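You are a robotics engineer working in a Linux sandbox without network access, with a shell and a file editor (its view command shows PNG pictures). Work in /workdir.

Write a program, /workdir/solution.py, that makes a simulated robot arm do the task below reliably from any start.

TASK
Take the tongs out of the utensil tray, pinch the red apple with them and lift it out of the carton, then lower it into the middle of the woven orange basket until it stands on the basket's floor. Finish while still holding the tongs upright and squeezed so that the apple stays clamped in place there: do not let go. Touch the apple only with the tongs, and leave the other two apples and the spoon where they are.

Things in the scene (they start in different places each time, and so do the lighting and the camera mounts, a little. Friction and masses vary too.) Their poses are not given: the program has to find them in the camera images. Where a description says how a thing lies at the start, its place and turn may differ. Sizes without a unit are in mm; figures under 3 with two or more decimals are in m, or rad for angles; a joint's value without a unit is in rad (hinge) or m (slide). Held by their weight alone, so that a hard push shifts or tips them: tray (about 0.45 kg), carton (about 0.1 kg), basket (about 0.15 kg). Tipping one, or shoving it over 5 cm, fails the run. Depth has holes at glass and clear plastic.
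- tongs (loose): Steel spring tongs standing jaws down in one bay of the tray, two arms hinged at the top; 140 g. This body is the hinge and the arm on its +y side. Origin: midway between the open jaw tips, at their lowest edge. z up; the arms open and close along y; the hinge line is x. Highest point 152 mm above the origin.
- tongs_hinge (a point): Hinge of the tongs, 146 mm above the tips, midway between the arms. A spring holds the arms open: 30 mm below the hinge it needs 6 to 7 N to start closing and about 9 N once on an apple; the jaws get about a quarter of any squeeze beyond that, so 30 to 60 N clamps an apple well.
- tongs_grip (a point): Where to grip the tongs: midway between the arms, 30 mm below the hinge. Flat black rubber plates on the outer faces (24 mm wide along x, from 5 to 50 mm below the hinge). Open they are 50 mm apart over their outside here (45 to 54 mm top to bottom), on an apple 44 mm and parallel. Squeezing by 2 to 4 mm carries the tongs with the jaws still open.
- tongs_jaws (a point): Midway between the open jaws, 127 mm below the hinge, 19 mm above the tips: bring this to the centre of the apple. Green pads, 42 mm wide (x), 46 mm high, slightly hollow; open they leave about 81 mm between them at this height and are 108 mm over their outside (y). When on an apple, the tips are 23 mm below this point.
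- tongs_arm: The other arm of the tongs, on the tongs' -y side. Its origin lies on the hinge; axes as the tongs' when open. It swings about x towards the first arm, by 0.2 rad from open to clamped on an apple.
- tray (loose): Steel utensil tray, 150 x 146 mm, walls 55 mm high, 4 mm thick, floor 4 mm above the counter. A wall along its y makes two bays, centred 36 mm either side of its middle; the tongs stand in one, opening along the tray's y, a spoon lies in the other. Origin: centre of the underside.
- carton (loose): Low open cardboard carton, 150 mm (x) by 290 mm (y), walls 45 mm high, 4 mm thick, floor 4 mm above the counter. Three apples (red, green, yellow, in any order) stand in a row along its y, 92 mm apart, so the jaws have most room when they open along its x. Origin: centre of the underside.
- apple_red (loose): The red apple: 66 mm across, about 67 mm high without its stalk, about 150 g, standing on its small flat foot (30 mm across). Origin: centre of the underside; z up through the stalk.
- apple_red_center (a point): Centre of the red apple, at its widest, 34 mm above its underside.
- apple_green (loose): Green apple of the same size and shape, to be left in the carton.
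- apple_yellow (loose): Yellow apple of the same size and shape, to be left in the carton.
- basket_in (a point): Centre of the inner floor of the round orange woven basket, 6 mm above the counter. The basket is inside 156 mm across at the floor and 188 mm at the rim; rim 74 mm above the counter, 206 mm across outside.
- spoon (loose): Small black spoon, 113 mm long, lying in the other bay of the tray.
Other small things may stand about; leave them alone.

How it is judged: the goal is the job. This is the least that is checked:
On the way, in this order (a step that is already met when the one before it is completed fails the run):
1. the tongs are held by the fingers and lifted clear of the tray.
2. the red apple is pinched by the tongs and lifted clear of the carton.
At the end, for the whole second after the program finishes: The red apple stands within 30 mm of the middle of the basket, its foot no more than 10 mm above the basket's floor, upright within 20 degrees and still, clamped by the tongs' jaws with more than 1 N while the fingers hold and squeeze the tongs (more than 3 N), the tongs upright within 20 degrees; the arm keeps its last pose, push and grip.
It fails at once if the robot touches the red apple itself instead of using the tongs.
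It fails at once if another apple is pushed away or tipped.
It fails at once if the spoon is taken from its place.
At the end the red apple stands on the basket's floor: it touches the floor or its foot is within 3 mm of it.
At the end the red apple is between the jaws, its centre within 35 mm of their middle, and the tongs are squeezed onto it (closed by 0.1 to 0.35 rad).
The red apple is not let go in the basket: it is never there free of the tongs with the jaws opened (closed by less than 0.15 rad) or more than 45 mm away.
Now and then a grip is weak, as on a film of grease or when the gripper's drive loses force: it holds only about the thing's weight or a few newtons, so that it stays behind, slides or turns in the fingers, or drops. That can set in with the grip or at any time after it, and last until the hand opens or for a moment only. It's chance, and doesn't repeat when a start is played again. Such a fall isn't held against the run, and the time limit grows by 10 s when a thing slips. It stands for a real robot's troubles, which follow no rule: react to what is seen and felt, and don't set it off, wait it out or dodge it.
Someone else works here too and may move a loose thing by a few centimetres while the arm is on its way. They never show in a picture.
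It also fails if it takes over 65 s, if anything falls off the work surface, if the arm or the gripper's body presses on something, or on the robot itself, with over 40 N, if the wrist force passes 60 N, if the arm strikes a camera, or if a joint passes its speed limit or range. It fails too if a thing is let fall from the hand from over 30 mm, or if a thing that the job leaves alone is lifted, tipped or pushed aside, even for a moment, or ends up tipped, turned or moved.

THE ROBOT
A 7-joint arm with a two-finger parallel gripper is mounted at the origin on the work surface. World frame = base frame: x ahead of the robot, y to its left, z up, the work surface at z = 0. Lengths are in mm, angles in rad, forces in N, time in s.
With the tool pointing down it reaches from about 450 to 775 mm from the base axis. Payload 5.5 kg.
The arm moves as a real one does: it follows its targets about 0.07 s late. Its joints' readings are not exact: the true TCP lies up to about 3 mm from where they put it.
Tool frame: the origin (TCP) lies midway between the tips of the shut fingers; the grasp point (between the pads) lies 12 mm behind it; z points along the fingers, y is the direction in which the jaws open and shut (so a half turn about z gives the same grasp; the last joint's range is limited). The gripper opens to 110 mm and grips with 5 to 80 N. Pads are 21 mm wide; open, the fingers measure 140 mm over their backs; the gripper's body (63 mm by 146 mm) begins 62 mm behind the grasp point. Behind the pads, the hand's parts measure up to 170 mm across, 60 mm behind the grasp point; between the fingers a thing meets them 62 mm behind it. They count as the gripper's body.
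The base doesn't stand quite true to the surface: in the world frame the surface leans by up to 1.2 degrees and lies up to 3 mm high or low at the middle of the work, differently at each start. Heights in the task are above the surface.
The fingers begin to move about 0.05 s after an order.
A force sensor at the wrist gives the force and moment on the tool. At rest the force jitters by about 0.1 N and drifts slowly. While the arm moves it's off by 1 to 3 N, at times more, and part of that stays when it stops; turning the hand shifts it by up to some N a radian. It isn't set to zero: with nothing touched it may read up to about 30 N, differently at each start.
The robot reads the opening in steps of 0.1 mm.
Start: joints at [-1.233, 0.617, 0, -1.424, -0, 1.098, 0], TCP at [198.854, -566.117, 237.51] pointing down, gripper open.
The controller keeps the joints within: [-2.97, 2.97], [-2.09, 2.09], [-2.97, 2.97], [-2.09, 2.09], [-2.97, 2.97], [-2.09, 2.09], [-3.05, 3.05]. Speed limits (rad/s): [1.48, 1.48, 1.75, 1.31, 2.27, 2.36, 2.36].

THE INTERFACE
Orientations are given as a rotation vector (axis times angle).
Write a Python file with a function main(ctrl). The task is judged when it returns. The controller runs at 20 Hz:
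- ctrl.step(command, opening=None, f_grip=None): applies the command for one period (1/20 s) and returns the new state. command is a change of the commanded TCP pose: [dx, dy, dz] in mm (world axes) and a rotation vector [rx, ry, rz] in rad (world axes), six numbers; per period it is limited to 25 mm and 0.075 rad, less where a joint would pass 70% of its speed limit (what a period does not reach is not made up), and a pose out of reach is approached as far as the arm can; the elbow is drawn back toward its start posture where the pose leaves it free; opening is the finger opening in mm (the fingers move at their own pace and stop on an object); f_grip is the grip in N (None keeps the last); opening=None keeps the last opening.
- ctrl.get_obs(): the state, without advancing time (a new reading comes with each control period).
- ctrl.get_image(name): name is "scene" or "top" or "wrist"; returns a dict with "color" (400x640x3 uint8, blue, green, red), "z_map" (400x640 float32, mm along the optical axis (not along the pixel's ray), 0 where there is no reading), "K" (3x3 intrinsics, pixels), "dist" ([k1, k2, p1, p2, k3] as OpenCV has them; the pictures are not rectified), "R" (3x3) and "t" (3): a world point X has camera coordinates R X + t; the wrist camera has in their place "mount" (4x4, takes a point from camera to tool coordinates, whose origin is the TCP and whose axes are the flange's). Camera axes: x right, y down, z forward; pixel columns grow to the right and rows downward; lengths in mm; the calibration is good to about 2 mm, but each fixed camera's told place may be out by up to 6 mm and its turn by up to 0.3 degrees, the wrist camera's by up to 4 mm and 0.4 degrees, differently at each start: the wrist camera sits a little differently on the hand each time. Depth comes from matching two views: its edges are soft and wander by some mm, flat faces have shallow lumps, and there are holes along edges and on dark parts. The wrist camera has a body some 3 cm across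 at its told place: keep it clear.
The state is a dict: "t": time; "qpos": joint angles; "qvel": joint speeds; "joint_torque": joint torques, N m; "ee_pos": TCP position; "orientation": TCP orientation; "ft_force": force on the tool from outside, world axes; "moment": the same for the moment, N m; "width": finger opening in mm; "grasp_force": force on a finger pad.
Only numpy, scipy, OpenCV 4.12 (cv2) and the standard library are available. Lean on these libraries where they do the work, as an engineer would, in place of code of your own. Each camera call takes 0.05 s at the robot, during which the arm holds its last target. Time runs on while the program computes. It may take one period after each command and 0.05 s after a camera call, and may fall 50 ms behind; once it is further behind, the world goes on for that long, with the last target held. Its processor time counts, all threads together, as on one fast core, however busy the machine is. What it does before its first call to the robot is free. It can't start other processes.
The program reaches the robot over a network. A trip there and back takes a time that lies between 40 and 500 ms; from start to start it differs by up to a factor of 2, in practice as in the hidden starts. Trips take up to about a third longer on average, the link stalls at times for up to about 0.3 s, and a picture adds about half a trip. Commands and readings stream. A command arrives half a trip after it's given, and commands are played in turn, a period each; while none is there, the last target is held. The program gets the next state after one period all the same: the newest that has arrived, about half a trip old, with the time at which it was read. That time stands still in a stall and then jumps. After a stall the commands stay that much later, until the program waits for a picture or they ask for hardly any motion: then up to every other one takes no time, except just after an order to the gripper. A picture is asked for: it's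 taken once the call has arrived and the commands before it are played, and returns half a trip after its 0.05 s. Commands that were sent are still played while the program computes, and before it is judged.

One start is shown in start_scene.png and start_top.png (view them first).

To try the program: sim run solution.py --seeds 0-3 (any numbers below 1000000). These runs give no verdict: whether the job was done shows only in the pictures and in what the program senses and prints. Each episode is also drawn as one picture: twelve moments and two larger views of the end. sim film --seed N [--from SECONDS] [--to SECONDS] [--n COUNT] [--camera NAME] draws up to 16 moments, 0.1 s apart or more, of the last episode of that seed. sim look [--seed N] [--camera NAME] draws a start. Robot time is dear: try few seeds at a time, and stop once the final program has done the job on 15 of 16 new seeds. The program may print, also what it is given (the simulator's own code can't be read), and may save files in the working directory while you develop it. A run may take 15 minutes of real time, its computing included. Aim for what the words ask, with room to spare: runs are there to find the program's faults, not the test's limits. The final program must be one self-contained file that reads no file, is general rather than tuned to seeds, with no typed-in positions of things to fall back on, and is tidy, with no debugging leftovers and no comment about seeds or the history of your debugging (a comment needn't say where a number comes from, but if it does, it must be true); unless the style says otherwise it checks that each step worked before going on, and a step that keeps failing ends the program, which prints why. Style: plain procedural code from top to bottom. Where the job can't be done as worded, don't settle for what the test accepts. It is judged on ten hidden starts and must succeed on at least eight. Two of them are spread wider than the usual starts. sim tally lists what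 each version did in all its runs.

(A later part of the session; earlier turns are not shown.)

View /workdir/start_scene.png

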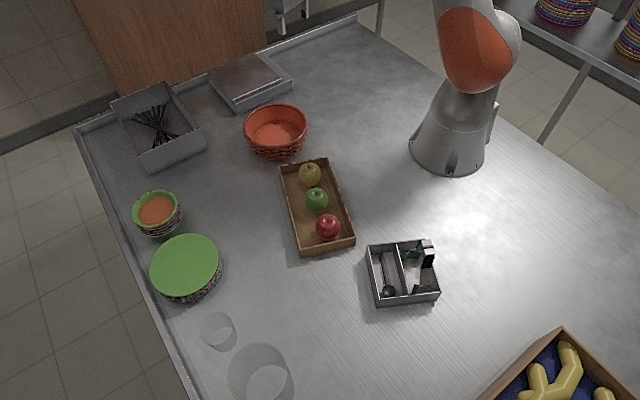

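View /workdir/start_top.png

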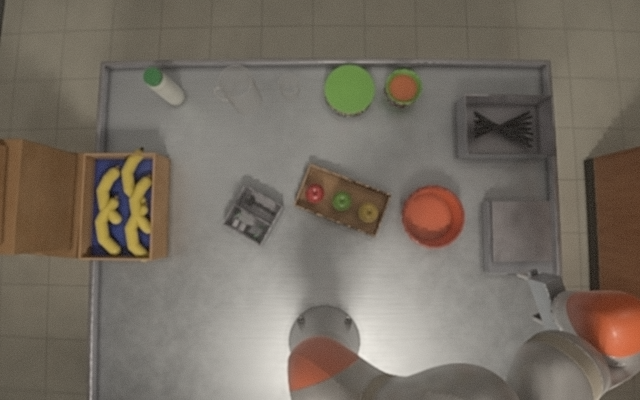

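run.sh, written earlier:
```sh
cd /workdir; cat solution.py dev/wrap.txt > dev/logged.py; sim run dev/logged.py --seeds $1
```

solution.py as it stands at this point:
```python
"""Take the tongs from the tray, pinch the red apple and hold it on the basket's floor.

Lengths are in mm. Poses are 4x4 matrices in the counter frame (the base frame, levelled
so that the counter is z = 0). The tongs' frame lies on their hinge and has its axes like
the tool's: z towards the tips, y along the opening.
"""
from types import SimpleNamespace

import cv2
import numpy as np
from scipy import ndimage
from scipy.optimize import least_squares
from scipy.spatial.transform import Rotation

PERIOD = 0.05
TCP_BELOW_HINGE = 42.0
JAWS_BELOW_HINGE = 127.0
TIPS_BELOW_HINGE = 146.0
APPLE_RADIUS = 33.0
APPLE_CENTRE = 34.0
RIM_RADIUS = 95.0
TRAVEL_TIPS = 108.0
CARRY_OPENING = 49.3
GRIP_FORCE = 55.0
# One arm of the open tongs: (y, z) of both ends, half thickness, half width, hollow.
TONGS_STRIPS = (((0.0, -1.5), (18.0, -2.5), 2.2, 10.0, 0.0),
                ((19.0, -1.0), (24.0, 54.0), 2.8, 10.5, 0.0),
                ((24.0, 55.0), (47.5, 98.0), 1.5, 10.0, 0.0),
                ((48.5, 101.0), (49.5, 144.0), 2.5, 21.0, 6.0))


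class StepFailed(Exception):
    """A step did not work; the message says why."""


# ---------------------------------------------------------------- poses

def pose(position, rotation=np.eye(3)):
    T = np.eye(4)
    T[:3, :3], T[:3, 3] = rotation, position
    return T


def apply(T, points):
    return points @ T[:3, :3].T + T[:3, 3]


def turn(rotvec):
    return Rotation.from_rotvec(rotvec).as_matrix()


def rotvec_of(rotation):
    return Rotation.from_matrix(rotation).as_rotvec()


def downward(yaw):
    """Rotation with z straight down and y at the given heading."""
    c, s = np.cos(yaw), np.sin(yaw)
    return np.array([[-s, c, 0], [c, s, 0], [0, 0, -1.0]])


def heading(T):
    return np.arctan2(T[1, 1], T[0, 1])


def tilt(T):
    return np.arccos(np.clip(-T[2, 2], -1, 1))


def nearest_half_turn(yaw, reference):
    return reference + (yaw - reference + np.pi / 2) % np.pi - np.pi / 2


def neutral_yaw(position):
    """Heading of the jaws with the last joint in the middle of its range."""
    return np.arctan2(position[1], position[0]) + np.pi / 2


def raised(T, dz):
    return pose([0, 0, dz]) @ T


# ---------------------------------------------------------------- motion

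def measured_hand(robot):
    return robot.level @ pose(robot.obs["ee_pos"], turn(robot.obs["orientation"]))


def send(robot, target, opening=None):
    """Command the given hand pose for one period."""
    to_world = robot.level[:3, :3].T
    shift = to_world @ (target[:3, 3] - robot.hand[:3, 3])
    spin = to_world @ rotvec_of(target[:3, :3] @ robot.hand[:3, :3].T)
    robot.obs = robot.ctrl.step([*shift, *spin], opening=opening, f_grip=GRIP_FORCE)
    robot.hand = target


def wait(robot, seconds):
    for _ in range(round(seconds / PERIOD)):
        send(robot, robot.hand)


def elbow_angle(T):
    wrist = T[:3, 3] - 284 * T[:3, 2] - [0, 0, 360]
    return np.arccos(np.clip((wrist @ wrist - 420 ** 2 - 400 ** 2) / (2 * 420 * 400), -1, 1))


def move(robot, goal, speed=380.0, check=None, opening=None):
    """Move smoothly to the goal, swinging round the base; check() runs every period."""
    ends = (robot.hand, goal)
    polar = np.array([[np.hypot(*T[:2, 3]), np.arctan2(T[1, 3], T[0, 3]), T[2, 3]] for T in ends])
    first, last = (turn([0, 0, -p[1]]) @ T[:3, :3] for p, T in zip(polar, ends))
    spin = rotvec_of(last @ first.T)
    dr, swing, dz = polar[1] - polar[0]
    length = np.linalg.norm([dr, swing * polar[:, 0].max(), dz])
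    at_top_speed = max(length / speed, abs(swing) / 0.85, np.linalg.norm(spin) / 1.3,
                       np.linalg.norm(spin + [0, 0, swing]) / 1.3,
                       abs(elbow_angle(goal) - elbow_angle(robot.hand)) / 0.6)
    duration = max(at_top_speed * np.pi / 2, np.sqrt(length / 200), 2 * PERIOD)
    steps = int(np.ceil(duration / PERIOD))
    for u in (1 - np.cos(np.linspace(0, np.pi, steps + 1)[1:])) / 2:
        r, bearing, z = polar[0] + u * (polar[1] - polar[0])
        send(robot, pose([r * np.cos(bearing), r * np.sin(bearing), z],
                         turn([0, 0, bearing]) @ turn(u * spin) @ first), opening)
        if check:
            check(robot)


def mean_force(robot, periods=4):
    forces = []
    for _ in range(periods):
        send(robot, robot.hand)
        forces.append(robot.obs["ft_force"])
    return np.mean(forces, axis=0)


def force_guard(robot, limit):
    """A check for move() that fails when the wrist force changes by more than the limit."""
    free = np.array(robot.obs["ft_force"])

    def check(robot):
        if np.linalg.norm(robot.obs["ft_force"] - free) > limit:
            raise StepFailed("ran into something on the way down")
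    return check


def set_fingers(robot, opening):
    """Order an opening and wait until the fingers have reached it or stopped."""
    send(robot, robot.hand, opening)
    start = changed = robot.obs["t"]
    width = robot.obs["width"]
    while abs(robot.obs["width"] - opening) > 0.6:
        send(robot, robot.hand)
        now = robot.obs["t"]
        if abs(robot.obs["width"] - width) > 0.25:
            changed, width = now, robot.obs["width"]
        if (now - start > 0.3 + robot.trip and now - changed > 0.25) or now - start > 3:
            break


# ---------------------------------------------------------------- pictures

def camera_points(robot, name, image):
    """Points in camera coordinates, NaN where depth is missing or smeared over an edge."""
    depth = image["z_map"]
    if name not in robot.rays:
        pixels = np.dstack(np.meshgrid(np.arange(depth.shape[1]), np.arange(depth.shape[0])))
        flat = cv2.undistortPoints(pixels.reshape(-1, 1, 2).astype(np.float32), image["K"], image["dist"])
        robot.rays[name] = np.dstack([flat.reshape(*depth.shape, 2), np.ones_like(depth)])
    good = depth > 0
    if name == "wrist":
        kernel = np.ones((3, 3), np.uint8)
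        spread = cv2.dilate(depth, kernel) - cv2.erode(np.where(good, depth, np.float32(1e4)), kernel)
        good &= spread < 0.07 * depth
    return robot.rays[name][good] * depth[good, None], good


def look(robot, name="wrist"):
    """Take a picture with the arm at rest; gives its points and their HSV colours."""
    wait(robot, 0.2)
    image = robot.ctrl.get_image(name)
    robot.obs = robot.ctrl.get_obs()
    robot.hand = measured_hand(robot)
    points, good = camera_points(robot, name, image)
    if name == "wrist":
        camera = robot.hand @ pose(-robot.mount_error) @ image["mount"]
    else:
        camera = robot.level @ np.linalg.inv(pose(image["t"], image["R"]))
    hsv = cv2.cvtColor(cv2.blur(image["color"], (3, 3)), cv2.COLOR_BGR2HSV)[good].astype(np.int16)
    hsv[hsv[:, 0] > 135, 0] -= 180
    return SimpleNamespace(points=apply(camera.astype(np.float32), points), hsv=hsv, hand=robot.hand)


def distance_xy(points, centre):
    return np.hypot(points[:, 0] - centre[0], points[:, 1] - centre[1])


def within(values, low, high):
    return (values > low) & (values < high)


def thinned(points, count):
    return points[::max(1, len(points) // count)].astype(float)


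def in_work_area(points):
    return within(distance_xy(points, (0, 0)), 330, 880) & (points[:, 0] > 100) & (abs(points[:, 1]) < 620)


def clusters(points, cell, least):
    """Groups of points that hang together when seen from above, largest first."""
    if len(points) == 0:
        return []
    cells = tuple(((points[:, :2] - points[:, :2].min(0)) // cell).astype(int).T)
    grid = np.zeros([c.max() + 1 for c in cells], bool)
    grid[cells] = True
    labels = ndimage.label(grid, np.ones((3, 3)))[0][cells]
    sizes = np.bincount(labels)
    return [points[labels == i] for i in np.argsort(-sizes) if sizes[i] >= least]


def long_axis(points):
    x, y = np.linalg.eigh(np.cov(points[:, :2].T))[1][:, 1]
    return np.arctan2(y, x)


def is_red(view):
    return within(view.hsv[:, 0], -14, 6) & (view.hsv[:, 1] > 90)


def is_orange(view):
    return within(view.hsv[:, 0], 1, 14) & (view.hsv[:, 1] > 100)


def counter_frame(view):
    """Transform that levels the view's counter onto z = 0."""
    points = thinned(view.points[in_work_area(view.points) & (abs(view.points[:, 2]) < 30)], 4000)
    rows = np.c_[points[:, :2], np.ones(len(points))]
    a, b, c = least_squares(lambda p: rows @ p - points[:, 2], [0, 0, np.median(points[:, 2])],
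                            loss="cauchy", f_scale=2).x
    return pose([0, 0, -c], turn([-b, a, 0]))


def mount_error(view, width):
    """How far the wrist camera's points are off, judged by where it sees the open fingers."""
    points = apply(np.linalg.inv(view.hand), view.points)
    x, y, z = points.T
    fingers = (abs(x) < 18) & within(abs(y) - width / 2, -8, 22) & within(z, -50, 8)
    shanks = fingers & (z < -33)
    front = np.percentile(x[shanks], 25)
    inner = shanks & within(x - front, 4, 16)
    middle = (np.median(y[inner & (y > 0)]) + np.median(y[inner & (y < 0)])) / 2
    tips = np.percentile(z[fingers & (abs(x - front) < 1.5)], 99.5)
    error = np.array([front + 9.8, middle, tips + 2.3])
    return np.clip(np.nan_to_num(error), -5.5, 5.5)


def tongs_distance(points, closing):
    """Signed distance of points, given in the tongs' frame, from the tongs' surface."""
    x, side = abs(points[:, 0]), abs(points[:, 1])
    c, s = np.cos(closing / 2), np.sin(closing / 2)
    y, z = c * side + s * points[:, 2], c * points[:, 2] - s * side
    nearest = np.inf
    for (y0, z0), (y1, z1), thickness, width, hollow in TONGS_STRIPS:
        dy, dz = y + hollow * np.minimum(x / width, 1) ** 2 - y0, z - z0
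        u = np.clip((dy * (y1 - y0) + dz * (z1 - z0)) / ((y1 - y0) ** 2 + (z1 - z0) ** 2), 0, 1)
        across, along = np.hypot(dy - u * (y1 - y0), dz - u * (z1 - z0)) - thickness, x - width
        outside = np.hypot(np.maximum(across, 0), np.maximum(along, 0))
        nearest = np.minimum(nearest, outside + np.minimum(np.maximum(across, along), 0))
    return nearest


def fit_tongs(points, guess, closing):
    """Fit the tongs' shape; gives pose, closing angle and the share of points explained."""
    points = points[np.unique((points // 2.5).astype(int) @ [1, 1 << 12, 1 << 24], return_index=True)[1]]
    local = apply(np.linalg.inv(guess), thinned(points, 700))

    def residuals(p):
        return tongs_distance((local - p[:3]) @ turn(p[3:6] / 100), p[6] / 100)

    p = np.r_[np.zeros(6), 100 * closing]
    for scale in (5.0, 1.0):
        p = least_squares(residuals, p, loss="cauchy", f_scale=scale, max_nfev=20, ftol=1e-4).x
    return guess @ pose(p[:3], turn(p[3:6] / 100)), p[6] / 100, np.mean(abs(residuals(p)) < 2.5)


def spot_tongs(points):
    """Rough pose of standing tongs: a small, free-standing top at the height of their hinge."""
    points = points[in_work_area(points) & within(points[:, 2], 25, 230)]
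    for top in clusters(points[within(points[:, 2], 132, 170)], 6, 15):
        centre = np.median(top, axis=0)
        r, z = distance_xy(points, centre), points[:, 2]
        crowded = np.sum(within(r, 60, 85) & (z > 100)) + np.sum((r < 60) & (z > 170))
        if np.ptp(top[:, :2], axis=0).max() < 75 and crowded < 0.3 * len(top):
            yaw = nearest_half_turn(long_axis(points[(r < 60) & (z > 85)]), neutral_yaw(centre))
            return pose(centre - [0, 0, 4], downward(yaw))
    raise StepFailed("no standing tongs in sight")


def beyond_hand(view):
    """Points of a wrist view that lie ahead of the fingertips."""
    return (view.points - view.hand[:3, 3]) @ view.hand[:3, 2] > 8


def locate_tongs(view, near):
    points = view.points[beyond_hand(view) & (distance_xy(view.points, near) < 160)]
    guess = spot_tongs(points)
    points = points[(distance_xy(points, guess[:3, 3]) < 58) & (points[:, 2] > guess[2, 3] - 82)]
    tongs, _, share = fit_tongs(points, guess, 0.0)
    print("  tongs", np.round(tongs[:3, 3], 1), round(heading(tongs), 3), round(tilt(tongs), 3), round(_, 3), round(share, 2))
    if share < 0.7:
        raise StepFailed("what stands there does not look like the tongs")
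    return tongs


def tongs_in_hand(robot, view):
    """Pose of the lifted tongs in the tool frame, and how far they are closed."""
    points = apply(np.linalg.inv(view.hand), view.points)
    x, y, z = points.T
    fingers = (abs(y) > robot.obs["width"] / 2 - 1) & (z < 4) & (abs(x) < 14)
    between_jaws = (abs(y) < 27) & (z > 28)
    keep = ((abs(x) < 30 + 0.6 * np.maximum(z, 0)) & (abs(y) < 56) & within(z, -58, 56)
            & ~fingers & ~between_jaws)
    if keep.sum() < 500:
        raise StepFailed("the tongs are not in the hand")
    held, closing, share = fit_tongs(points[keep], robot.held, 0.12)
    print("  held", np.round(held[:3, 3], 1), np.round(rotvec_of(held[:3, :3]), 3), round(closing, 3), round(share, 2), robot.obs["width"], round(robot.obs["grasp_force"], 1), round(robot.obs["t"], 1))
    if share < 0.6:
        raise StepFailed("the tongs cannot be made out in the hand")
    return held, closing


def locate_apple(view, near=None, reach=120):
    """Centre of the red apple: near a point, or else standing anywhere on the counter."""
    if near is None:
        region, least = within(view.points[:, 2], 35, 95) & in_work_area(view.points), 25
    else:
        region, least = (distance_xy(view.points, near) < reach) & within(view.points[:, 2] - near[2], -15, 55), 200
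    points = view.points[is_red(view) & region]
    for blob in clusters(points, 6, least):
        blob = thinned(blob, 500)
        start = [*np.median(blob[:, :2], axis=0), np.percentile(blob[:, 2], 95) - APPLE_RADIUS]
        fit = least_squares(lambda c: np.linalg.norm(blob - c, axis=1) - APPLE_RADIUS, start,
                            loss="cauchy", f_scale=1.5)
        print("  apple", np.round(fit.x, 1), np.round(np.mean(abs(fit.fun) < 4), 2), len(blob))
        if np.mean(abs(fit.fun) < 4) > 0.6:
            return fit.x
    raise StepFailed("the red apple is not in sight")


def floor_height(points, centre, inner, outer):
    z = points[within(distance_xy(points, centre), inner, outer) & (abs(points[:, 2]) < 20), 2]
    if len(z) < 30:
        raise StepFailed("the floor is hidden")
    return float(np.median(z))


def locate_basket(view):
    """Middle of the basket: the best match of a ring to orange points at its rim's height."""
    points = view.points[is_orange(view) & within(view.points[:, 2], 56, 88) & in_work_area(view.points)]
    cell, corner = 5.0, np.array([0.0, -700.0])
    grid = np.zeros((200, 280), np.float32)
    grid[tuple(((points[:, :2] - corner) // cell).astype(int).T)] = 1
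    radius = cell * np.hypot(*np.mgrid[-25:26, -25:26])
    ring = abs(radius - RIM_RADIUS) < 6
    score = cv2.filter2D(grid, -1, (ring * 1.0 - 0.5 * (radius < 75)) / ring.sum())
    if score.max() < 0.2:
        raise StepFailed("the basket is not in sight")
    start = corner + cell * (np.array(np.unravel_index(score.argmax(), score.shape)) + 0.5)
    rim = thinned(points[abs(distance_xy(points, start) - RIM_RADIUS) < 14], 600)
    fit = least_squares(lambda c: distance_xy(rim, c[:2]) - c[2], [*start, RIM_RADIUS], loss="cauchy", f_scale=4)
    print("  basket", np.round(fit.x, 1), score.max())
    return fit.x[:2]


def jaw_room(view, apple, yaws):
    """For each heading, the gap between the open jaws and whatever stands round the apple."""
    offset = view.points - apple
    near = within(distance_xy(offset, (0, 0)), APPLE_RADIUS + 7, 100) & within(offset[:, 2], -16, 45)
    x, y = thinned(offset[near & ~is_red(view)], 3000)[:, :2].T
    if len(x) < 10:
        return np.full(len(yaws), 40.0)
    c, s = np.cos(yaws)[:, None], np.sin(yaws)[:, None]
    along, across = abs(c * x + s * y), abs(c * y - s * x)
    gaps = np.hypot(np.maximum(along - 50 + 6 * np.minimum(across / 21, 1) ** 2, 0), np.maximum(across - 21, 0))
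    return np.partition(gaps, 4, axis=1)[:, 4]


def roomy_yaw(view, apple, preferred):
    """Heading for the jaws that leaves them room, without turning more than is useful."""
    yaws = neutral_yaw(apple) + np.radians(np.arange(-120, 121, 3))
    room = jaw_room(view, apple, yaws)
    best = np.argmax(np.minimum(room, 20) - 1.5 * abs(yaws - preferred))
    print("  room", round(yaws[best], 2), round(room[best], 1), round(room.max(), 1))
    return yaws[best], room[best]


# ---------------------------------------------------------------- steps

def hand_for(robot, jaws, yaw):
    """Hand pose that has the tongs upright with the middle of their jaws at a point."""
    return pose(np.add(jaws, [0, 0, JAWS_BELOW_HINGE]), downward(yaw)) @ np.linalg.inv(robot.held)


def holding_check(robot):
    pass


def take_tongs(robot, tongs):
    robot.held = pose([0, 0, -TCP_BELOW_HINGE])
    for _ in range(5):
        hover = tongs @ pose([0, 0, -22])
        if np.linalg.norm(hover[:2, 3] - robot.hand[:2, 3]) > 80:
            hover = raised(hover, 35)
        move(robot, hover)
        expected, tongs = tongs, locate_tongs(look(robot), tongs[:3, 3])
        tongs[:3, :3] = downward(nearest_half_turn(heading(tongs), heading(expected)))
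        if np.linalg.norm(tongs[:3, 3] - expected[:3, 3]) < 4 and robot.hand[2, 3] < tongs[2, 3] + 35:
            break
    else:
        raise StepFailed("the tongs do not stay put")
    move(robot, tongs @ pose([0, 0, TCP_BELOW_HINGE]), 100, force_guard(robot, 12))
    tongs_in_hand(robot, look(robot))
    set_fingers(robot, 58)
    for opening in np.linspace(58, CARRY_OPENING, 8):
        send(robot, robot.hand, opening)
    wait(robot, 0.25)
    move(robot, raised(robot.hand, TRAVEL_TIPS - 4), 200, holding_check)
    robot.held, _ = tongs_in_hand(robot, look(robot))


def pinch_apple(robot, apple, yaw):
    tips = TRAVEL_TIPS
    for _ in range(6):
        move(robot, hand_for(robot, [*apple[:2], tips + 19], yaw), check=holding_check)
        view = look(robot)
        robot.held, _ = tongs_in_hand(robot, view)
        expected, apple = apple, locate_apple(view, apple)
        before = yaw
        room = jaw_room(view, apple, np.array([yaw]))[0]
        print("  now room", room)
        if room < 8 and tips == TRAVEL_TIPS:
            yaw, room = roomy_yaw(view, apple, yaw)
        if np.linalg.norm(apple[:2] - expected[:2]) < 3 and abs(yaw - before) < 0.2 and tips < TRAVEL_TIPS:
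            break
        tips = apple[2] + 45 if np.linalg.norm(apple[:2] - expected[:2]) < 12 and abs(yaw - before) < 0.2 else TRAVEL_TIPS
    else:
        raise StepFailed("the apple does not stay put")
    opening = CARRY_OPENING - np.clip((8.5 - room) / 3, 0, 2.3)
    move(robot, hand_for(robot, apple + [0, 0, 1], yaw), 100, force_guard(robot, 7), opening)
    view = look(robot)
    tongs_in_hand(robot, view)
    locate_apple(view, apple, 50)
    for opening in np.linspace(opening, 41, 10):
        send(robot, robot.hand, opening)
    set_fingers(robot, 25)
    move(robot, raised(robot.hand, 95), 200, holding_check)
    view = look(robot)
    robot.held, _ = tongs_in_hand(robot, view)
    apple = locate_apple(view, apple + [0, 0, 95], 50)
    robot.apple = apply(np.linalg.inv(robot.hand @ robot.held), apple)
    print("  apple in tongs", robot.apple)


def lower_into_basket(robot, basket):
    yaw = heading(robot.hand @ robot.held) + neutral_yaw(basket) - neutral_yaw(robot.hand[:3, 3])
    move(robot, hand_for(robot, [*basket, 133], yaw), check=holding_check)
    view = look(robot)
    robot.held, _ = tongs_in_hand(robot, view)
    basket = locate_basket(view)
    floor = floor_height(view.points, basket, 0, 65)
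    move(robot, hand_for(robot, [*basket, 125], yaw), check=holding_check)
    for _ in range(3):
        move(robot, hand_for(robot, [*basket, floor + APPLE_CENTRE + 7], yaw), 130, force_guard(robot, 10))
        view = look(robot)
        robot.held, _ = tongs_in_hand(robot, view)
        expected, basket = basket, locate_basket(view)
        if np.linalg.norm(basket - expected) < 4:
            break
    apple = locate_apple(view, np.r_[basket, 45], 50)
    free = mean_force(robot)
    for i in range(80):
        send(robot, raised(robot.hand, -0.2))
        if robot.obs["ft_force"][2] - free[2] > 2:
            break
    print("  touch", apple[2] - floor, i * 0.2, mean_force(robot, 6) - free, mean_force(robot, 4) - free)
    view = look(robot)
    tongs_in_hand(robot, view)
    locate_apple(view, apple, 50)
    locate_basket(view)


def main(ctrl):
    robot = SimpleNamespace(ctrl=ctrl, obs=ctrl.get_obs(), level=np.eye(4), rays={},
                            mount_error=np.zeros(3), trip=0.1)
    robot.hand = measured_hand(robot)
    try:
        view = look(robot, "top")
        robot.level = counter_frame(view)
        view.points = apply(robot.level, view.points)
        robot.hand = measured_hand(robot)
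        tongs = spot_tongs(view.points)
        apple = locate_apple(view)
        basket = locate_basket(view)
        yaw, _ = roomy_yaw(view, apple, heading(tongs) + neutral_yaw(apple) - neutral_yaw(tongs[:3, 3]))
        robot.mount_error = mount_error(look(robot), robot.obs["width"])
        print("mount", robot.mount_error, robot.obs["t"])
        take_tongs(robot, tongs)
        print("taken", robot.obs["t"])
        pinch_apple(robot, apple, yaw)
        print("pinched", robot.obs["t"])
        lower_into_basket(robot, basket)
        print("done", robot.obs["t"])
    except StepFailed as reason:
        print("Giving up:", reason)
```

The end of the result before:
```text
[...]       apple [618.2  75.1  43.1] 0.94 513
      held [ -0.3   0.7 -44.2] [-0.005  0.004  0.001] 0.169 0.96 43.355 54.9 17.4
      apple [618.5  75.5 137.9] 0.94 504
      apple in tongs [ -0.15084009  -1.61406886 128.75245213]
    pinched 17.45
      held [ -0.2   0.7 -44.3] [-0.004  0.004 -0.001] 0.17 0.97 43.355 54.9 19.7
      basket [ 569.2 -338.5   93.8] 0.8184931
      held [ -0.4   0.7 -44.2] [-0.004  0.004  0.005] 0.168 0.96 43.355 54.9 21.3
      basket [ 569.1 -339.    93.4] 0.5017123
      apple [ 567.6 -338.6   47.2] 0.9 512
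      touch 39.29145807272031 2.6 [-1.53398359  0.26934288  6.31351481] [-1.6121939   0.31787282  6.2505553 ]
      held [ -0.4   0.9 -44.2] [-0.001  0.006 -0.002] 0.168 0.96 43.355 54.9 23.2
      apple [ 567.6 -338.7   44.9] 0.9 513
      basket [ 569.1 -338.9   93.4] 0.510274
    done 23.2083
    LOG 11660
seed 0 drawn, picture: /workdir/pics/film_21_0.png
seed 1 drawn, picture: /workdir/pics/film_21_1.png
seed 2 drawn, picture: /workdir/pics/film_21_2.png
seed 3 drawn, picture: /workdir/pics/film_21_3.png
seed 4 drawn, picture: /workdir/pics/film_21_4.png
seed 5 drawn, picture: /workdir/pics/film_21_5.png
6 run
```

```bash
cd /workdir; python3 - <<'E'
s=open('solution.py').read()
s=s.replace("((24.0, 55.0), (47.5, 98.0), 1.5, 10.0, 0.0)","((22.5, 56.5), (45.0, 98.0), 3.8, 10.0, 0.0)")
s=s.replace("CARRY_OPENING = 49.3","CARRY_OPENING = 48.8")
s=s.replace("within(offset[:, 2], -16, 45)","within(offset[:, 2], -16, 34)")
s=s.replace('''    if share < 0.6:
        raise StepFailed("the tongs cannot be made out in the hand")
    return held, closing
''','''    if share < 0.6 or held[2, 3] > -6:
        raise StepFailed("the tongs are not in the hand")
    return held
''').replace("Pose of the lifted tongs in the tool frame, and how far they are closed.","Pose, in the tool frame, of the tongs between the fingers.")
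s=s.replace("tongs, _, share = fit_tongs","tongs, _, share = fit_tongs")
s=s.replace("""    points = points[(distance_xy(points, guess[:3, 3]) < 58) & (points[:, 2] > guess[2, 3] - 82)]""","""    points = points[(distance_xy(points, guess[:3, 3]) < 58) & (points[:, 2] > guess[2, 3] - 76)]""")
s=s.replace("within(points[:, 2], 132, 170)], 6, 15)","within(points[:, 2], 128, 175)], 6, 15)").replace("(z > 170))","(z > 175))")
s=s.replace("            return pose(centre - [0, 0, 4], downward(yaw))","            return pose([*centre[:2], np.percentile(top[:, 2], 70) - 4], downward(yaw))")
a=s.index('def hand_for')
s=s[:a]+'''def hand_for(robot, jaws, yaw):
    """Hand pose that has the tongs upright with the middle of their jaws at a point."""
    return pose(np.add(jaws, [0, 0, JAWS_BELOW_HINGE]), downward(yaw)) @ np.linalg.inv(robot.held)


def jaws_of(robot):
    return apply(robot.hand @ robot.held, np.array([0, 0, JAWS_BELOW_HINGE]))


def well_seated(held):
    """Whether the pads lie on the grip plates, with the tongs in line with the fingers."""
    x, _, z = apply(np.linalg.inv(held), np.array([0, 0, -12.0]))
    return abs(x) < 7 and 23 < z < 42 and held[2, 2] > np.cos(0.25)


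def firm_carry(robot):
    return robot.obs["grasp_force"] > 3.5 and robot.obs["width"] < CARRY_OPENING + 1.2


def firm_pinch(robot):
    return robot.obs["grasp_force"] > 20 and 36 < robot.obs["width"] < 47


def check_carry(robot, view):
    robot.held = tongs_in_hand(robot, view)
    if not (well_seated(robot.held) and firm_carry(robot)):
        raise StepFailed("the tongs have slipped in the fingers")


def check_pinch(robot, view):
    """Centre of the apple, which must be clamped between the jaws."""
    robot.held = tongs_in_hand(robot, view)
    apple = locate_apple(view, jaws_of(robot), 45)
    if not firm_pinch(robot) or np.linalg.norm(apple - jaws_of(robot)) > 22:
        raise StepFailed("the apple is not clamped in the jaws")
    return apple


def ramp_fingers(robot, opening, rate=20.0):
    start = robot.obs["width"]
    for width in np.linspace(start, opening, 2 + int(abs(opening - start) / rate / PERIOD))[1:]:
        send(robot, robot.hand, width)


def rise(robot, height):
    if robot.hand[2, 3] < height - 1:
        move(robot, raised(robot.hand, height - robot.hand[2, 3]), 220)


def take_tongs(robot):
    """Grip the standing tongs by their plates, try the grip, and lift them to travel height."""
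    tongs = robot.tongs
    for _ in range(5):
        far = np.linalg.norm(tongs[:2, 3] - robot.hand[:2, 3]) > 60
        move(robot, raised(tongs, 60 if far else 22))
        expected, tongs = tongs, locate_tongs(look(robot), tongs[:3, 3])
        robot.tongs = tongs
        if not far and np.linalg.norm(tongs[:3, 3] - expected[:3, 3]) < 4:
            break
    else:
        raise StepFailed("the tongs do not stay put")
    move(robot, tongs @ pose([0, 0, TCP_BELOW_HINGE]), 100, force_guard(robot, 12))
    robot.held = pose([0, 0, -TCP_BELOW_HINGE])
    if np.linalg.norm(tongs_in_hand(robot, look(robot))[:2, 3]) > 4:
        raise StepFailed("the tongs are not midway between the fingers")
    set_fingers(robot, 58)
    ramp_fingers(robot, CARRY_OPENING)
    wait(robot, 0.2)
    move(robot, raised(robot.hand, 14))
    check_carry(robot, look(robot))
    rise(robot, robot.hand[2, 3] + TRAVEL_JAWS - jaws_of(robot)[2])
    if not firm_carry(robot):
        raise StepFailed("the tongs were lost on lifting them")
    robot.stage = "pinch"


def pinch_apple(robot):
    """Bring the jaws round the apple in stages, looking at each; squeeze and lift."""
    apple, yaw, height = robot.apple, robot.yaw, TRAVEL_JAWS
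    for _ in range(8):
        guard = force_guard(robot, 7) if height < TRAVEL_JAWS else None
        move(robot, hand_for(robot, [*apple[:2], height], yaw), 100 if guard else 380, guard)
        view = look(robot)
        check_carry(robot, view)
        expected, apple = apple, locate_apple(view, apple)
        robot.apple, shift = apple, np.linalg.norm(apple[:2] - expected[:2])
        if height < apple[2] + 10:
            if shift < 3:
                break
            rise(robot, robot.hand[2, 3] + 65)
            height = TRAVEL_JAWS
            continue
        room = jaw_room(view, apple, np.array([yaw]))[0]
        print("  now room", room)
        if height == TRAVEL_JAWS and room < 8:
            before = yaw
            yaw, room = roomy_yaw(view, apple, yaw)
            shift += 50 * abs(yaw - before)
        if height < TRAVEL_JAWS and shift < 3:
            send(robot, robot.hand, CARRY_OPENING - np.clip((7.5 - room) / 3, 0, 1.8))
            height = apple[2] + 1
        else:
            height = apple[2] + 64 if shift < 12 else TRAVEL_JAWS
    else:
        raise StepFailed("the apple does not stay put")
    ramp_fingers(robot, 41)
    set_fingers(robot, 25)
    move(robot, raised(robot.hand, 12))
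    lifted = check_pinch(robot, look(robot))
    if lifted[2] < apple[2] + 7 or not well_seated(robot.held):
        raise StepFailed("the apple did not come up with the hand")
    robot.stage = "place"


def touch_down(robot, reach):
    """Creep down until the wrist feels the floor."""
    free = mean_force(robot)[2]
    for _ in range(round(reach / 0.15)):
        last = robot.obs["t"]
        send(robot, raised(robot.hand, -0.15))
        if robot.obs["t"] == last:
            wait(robot, 2 * PERIOD)
        if robot.obs["ft_force"][2] - free > 1.5 and mean_force(robot, 3)[2] - free > 1.5:
            print("  touch", _ * .15, mean_force(robot)[2] - free)
            return
    raise StepFailed("the basket's floor was not felt")


def place_apple(robot):
    """Carry the apple over the basket and stand it in the middle, still clamped."""
    rise(robot, robot.hand[2, 3] + TRAVEL_JAWS + 6 - jaws_of(robot)[2])
    if not firm_pinch(robot):
        raise StepFailed("the pinch was lost on lifting the apple")
    basket = robot.basket
    yaw = heading(robot.hand @ robot.held) + neutral_yaw(basket) - neutral_yaw(robot.hand[:3, 3])
    move(robot, hand_for(robot, [*basket, TRAVEL_JAWS + 6], yaw))
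    touching = False
    for _ in range(8):
        view = look(robot)
        apple = check_pinch(robot, view)
        basket = robot.basket = locate_basket(view)
        floor = floor_height(view.points, basket, 0, 68)
        miss, gap = np.linalg.norm(basket - apple[:2]), apple[2] - APPLE_CENTRE - floor
        print("  miss, gap", miss, gap)
        if touching and miss < 10 and gap < 4.5:
            return
        if touching:
            move(robot, raised(robot.hand, 6))
        if not touching and miss < 5 and gap < 10:
            touch_down(robot, gap + 4)
            touching = True
            continue
        touching = False
        over = jaws_of(robot) + np.r_[basket - apple[:2], 0]
        if miss > 12 and gap > 20:
            move(robot, hand_for(robot, over, yaw))
        over[2] = jaws_of(robot)[2] - (robot.hand[2, 3] - view.hand[2, 3]) - gap + 6
        move(robot, hand_for(robot, over, yaw), 130, force_guard(robot, 10))
    raise StepFailed("the apple does not settle in the middle of the basket")


def free_spot(robot, view):
    """The nearest place within reach where the counter is bare."""
    points = np.vstack([robot.survey, view.points[view.points[:, 2] < 80]])
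    things = thinned(points[in_work_area(points) & within(points[:, 2], 18, 200)], 8000)
    r, bearing = np.meshgrid(np.arange(480, 730, 15), np.arange(-0.9, 0.91, 0.03))
    spots = np.c_[(r * np.cos(bearing)).ravel(), (r * np.sin(bearing)).ravel()]
    room = cKDTree(things[:, :2]).query(spots, k=[4])[0][:, 0]
    return spots[np.argmax(10 * np.minimum(room, 85) - distance_xy(spots, robot.hand[:2, 3]))]


def stand_tongs(robot, view):
    """Stand the tongs on their tips: where they are if they hang low, else on bare counter."""
    jaws = jaws_of(robot)
    yaw = heading(robot.hand @ robot.held)
    if jaws[2] > 62:
        rise(robot, robot.hand[2, 3] + TRAVEL_JAWS - jaws[2])
        jaws = np.r_[free_spot(robot, view), TRAVEL_JAWS]
        move(robot, hand_for(robot, jaws, yaw))
        view = look(robot)
        robot.held = tongs_in_hand(robot, view)
    floor = floor_height(view.points, jaws, 0, 55)
    goal = floor + (APPLE_CENTRE if firm_pinch(robot) else 20)
    move(robot, hand_for(robot, [*jaws[:2], min(goal, jaws[2])], yaw), 100, force_guard(robot, 15))
    if firm_pinch(robot):
        ramp_fingers(robot, CARRY_OPENING)
        move(robot, hand_for(robot, [*jaws[:2], floor + 20], yaw), 60)
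    ramp_fingers(robot, 58)


def find_again(robot):
    """Look for the tongs from where the hand is, and failing that with the top camera."""
    try:
        return locate_tongs(look(robot), robot.hand[:3, 3])
    except StepFailed:
        return spot_tongs(look(robot, "top").points)


def recover(robot):
    """After a failed step, find out what the hand still holds and choose the step to go on with."""
    view = look(robot)
    if robot.obs["width"] < 60:
        try:
            robot.held = tongs_in_hand(robot, view)
        except StepFailed:
            pass
        else:
            if firm_pinch(robot) and robot.stage == "place":
                return
            if well_seated(robot.held) and not firm_pinch(robot):
                set_fingers(robot, CARRY_OPENING)
                wait(robot, 0.2)
                if firm_carry(robot) and robot.stage != "take":
                    rise(robot, robot.hand[2, 3] + TRAVEL_JAWS - jaws_of(robot)[2])
                    robot.stage = "pinch"
                    return
            stand_tongs(robot, view)
    set_fingers(robot, 110)
    rise(robot, 215)
    robot.tongs = find_again(robot)
    robot.stage = "take"


def main(ctrl):
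    robot = SimpleNamespace(ctrl=ctrl, obs=ctrl.get_obs(), level=np.eye(4), rays={},
                            mount_error=np.zeros(3), trip=0.1, stage="take")
    robot.hand = measured_hand(robot)
    try:
        view = look(robot, "top")
        robot.level = counter_frame(view)
        robot.survey = view.points = apply(robot.level, view.points)
        robot.hand = measured_hand(robot)
        robot.tongs = spot_tongs(view.points)
        robot.apple = locate_apple(view)
        robot.basket = locate_basket(view)
        robot.yaw, _ = roomy_yaw(view, robot.apple, heading(robot.tongs) + neutral_yaw(robot.apple) - neutral_yaw(robot.tongs[:3, 3]))
        robot.mount_error = mount_error(look(robot), robot.obs["width"])
        for _ in range(6):
            try:
                if robot.stage == "take":
                    take_tongs(robot)
                if robot.stage == "pinch":
                    pinch_apple(robot)
                place_apple(robot)
                print("Done: the apple stands in the basket, clamped in the tongs.")
                return
            except StepFailed as reason:
                print(f"{robot.obs['t']:.1f} s, step '{robot.stage}': {reason}.")
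                recover(robot)
    except StepFailed as reason:
        print("Giving up:", reason)
'''
s=s.replace("TRAVEL_TIPS = 108.0","TRAVEL_JAWS = 127.0").replace("from scipy.spatial.transform","from scipy.spatial import cKDTree\nfrom scipy.spatial.transform")
s=s.replace('''        raise StepFailed("what stands there does not look like the tongs")
    return tongs''','''        raise StepFailed("what stands there does not look like the tongs")
    if tilt(tongs) < 0.05:
        tongs[:3, :3] = downward(heading(tongs))
    if tongs[:3, 1] @ view.hand[:3, 1] < 0:
        tongs = tongs @ pose([0, 0, 0], turn([0, 0, np.pi]))
    return tongs''')
open('solution.py','w').write(s)
E
sh dev/run.sh 12-17 > out.txt; grep -v -e '  held' -e '  apple' -e drawn -e '  basket' -e printed -e '  tongs' out.txt; grep held out.txt | head -30
```

```text
seed 12: ran (24.22 s, 0.68 s of it while the program computed)
  peaks (forces smoothed over 0.04 s; joint_speed as a share of its limit): {'wrist_N': 9.05, 'joint_speed': 0.45}
      room 0.75 14.5 14.5
      now room 11.274615221334809
      now room 11.376930772963455
      miss, gap 6.75312809530235 90.441376040519
      miss, gap 0.7002190657778423 6.014459623845795
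      touch 3.9 6.15879614113169
      miss, gap 0.6627703790084086 2.3345792032848323
    Done: the apple stands in the basket, clamped in the tongs.
    LOG 47533
seed 13: ran (25.84 s, 0.65 s of it while the program computed)
  peaks (forces smoothed over 0.04 s; joint_speed as a share of its limit): {'wrist_N': 9.79, 'joint_speed': 0.48}; upsets: ['basket was moved 32 mm at 2.3 s']
      room 0.51 10.0 10.0
      now room 6.430173638115039
      room 0.14 9.3 9.5
      now room 8.623624668591468
      now room 10.566182623451345
      miss, gap 36.86002490606749 92.3108645629672
      miss, gap 1.5275811906461578 5.967058751056285
      touch 4.2 7.616095037405058
      miss, gap 1.3238405625068408 2.3022036569023
    Done: the apple stands in the basket, clamped in the tongs.
    LOG 94693
seed 14: ran (23.84 s, 0.91 s of it while the program computed)
  peaks (forces smoothed over 0.04 s; joint_speed as a share of its limit): {'wrist_N': 8.75, 'joint_speed': 0.42}
      room 1.8 12.5 13.8
      now room 5.0468804454623895
      room 2.05 11.6 12.1
      now room 9.230564558733667
      now room 10.354773929445233
      miss, gap 4.105345587703165 93.22880700550814
      miss, gap 0.7630690285370981 5.364446976582549
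      touch 2.85 5.526204663107083
      miss, gap 0.7576037656234149 2.7805117952154887
    Done: the apple stands in the basket, clamped in the tongs.
    LOG 56356
seed 15: ran (21.32 s, 0.82 s of it while the program computed)
  peaks (forces smoothed over 0.04 s; joint_speed as a share of its limit): {'wrist_N': 9.3, 'joint_speed': 0.33}
      room 3.15 16.0 16.4
      now room 13.85873988166907
      now room 13.195631733663653
      miss, gap 5.872290442419612 98.61334763143839
      miss, gap 0.5041134397697187 5.700229470215966
      touch 2.85 5.458008930318267
      miss, gap 0.3766852858138591 3.053087385108306
    Done: the apple stands in the basket, clamped in the tongs.
    LOG 91271
seed 16: ran (24.71 s, 0.43 s of it while the program computed)
  peaks (forces smoothed over 0.04 s; joint_speed as a share of its limit): {'wrist_N': 9.18, 'joint_speed': 0.39}; upsets: ['basket was moved 20 mm at 2.4 s']
      room -0.39 20.4 20.4
      now room 18.738447413218058
      now room 18.226145974325576
      miss, gap 25.419916749859798 87.60627960434081
      miss, gap 0.4710377333718406 6.006705308293363
      touch 3.4499999999999997 5.621725795698961
      miss, gap 0.5900713758217335 2.874343367767352
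    Done: the apple stands in the basket, clamped in the tongs.
    LOG 87176
seed 17: ran (20.81 s, 0.72 s of it while the program computed)
  peaks (forces smoothed over 0.04 s; joint_speed as a share of its limit): {'wrist_N': 9.38, 'joint_speed': 0.35}
      room 1.99 18.8 18.8
      now room 17.59381626986102
      now room 17.563439562898857
      miss, gap 6.404239555827601 88.41903200550928
      miss, gap 0.21763506454235543 5.91258138323483
      touch 3.75 6.224788705294138
      miss, gap 0.16909779843861203 2.5342597356285452
    Done: the apple stands in the basket, clamped in the tongs.
    LOG 36182
6 run
      held [ -0.2   0.4 -45. ] [0.002 0.01  0.002] 0.032 0.88 110.49000000000001 0.0 8.2
      held [ -0.3   0.4 -43.4] [0.005 0.008 0.005] 0.088 0.96 48.865 5.2 9.9
      held [ -0.4   0.4 -43.4] [0.004 0.01  0.006] 0.091 0.98 48.865 5.2 12.1
      held [ -0.3   0.4 -43.5] [0.004 0.009 0.007] 0.091 0.97 48.865 5.2 13.0
      held [ -0.2   0.2 -43.4] [0.003 0.008 0.006] 0.091 0.98 48.865 5.2 14.4
      held [ -0.5   1.  -44.3] [0.013 0.011 0.011] 0.205 0.97 43.355 55.0 15.9
      held [ -0.4   0.9 -44.4] [0.011 0.01  0.01 ] 0.207 0.97 43.355 55.0 19.1
      held [ -0.5   0.8 -44. ] [-0.027  0.009  0.015] 0.124 0.92 43.355 55.0 20.5
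      held [ -0.6   0.9 -44. ] [-0.027  0.009  0.015] 0.122 0.91 43.355 55.0 22.8
      held [ -0.2  -0.6 -42.6] [ 0.007  0.006 -0.005] 0.001 0.9 110.49000000000001 0.0 8.0
      held [ -0.2   0.6 -43.6] [ 0.014  0.004 -0.001] 0.087 0.96 48.865 5.2 9.8
      held [ -0.3   0.7 -43.6] [ 0.014  0.007 -0.002] 0.088 0.96 48.865 5.2 12.4
      held [ -0.2   0.5 -43.6] [ 0.013  0.004 -0.002] 0.09 0.97 48.865 5.2 13.2
      held [ -0.3   0.7 -43.6] [ 0.015  0.006 -0.002] 0.088 0.97 48.865 5.2 14.2
      held [ -0.4   0.6 -43.7] [ 0.014  0.007 -0.001] 0.087 0.98 48.865 5.2 15.6
      held [ -0.3   0.8 -44.6] [ 0.018  0.006 -0.   ] 0.201 0.97 43.355 55.0 17.0
      held [ -0.4   1.  -44.5] [0.019 0.006 0.   ] 0.202 0.98 43.355 55.0 19.8
      held [ -0.3   1.1 -44.5] [0.021 0.006 0.   ] 0.202 0.97 43.355 55.0 21.9
      held [ -0.4   1.1 -44.6] [ 0.022  0.008 -0.001] 0.202 0.97 43.355 55.0 24.5
      held [ -0.1   0.1 -42.8] [-0.005  0.003  0.004] 0.007 0.92 110.49000000000001 0.0 7.6
      held [ -0.1   0.2 -43.6] [-0.002  0.002  0.004] 0.09 0.96 48.865 5.2 9.4
      held [ -0.2   0.1 -43.6] [-0.004  0.003  0.006] 0.09 0.97 48.865 5.2 12.2
      held [ -0.1   0.1 -43.7] [-0.003  0.003  0.003] 0.09 0.97 48.865 5.2 12.9
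      held [ -0.1   0.1 -43.6] [-0.003  0.003  0.005] 0.092 0.97 48.865 5.2 13.8
      held [ -0.2   0.3 -43.6] [-0.003  0.003  0.008] 0.088 0.97 48.865 5.2 15.2
      held [ -0.3   0.4 -44.6] [0.001 0.004 0.007] 0.204 0.97 43.355 55.0 16.8
      held [ -0.2   0.6 -44.6] [0.003 0.003 0.007] 0.204 0.97 43.355 55.0 18.9
      held [ -0.2   0.5 -44.5] [0.001 0.003 0.006] 0.204 0.96 43.355 55.0 20.5
      held [ -0.2   0.8 -44.3] [-0.035 -0.     0.017] 0.123 0.93 43.355 55.0 22.4
      held [ -0.4   1.1 -41.8] [-0.001  0.002  0.004] -0.003 0.88 110.49000000000001 0.0 5.3
```

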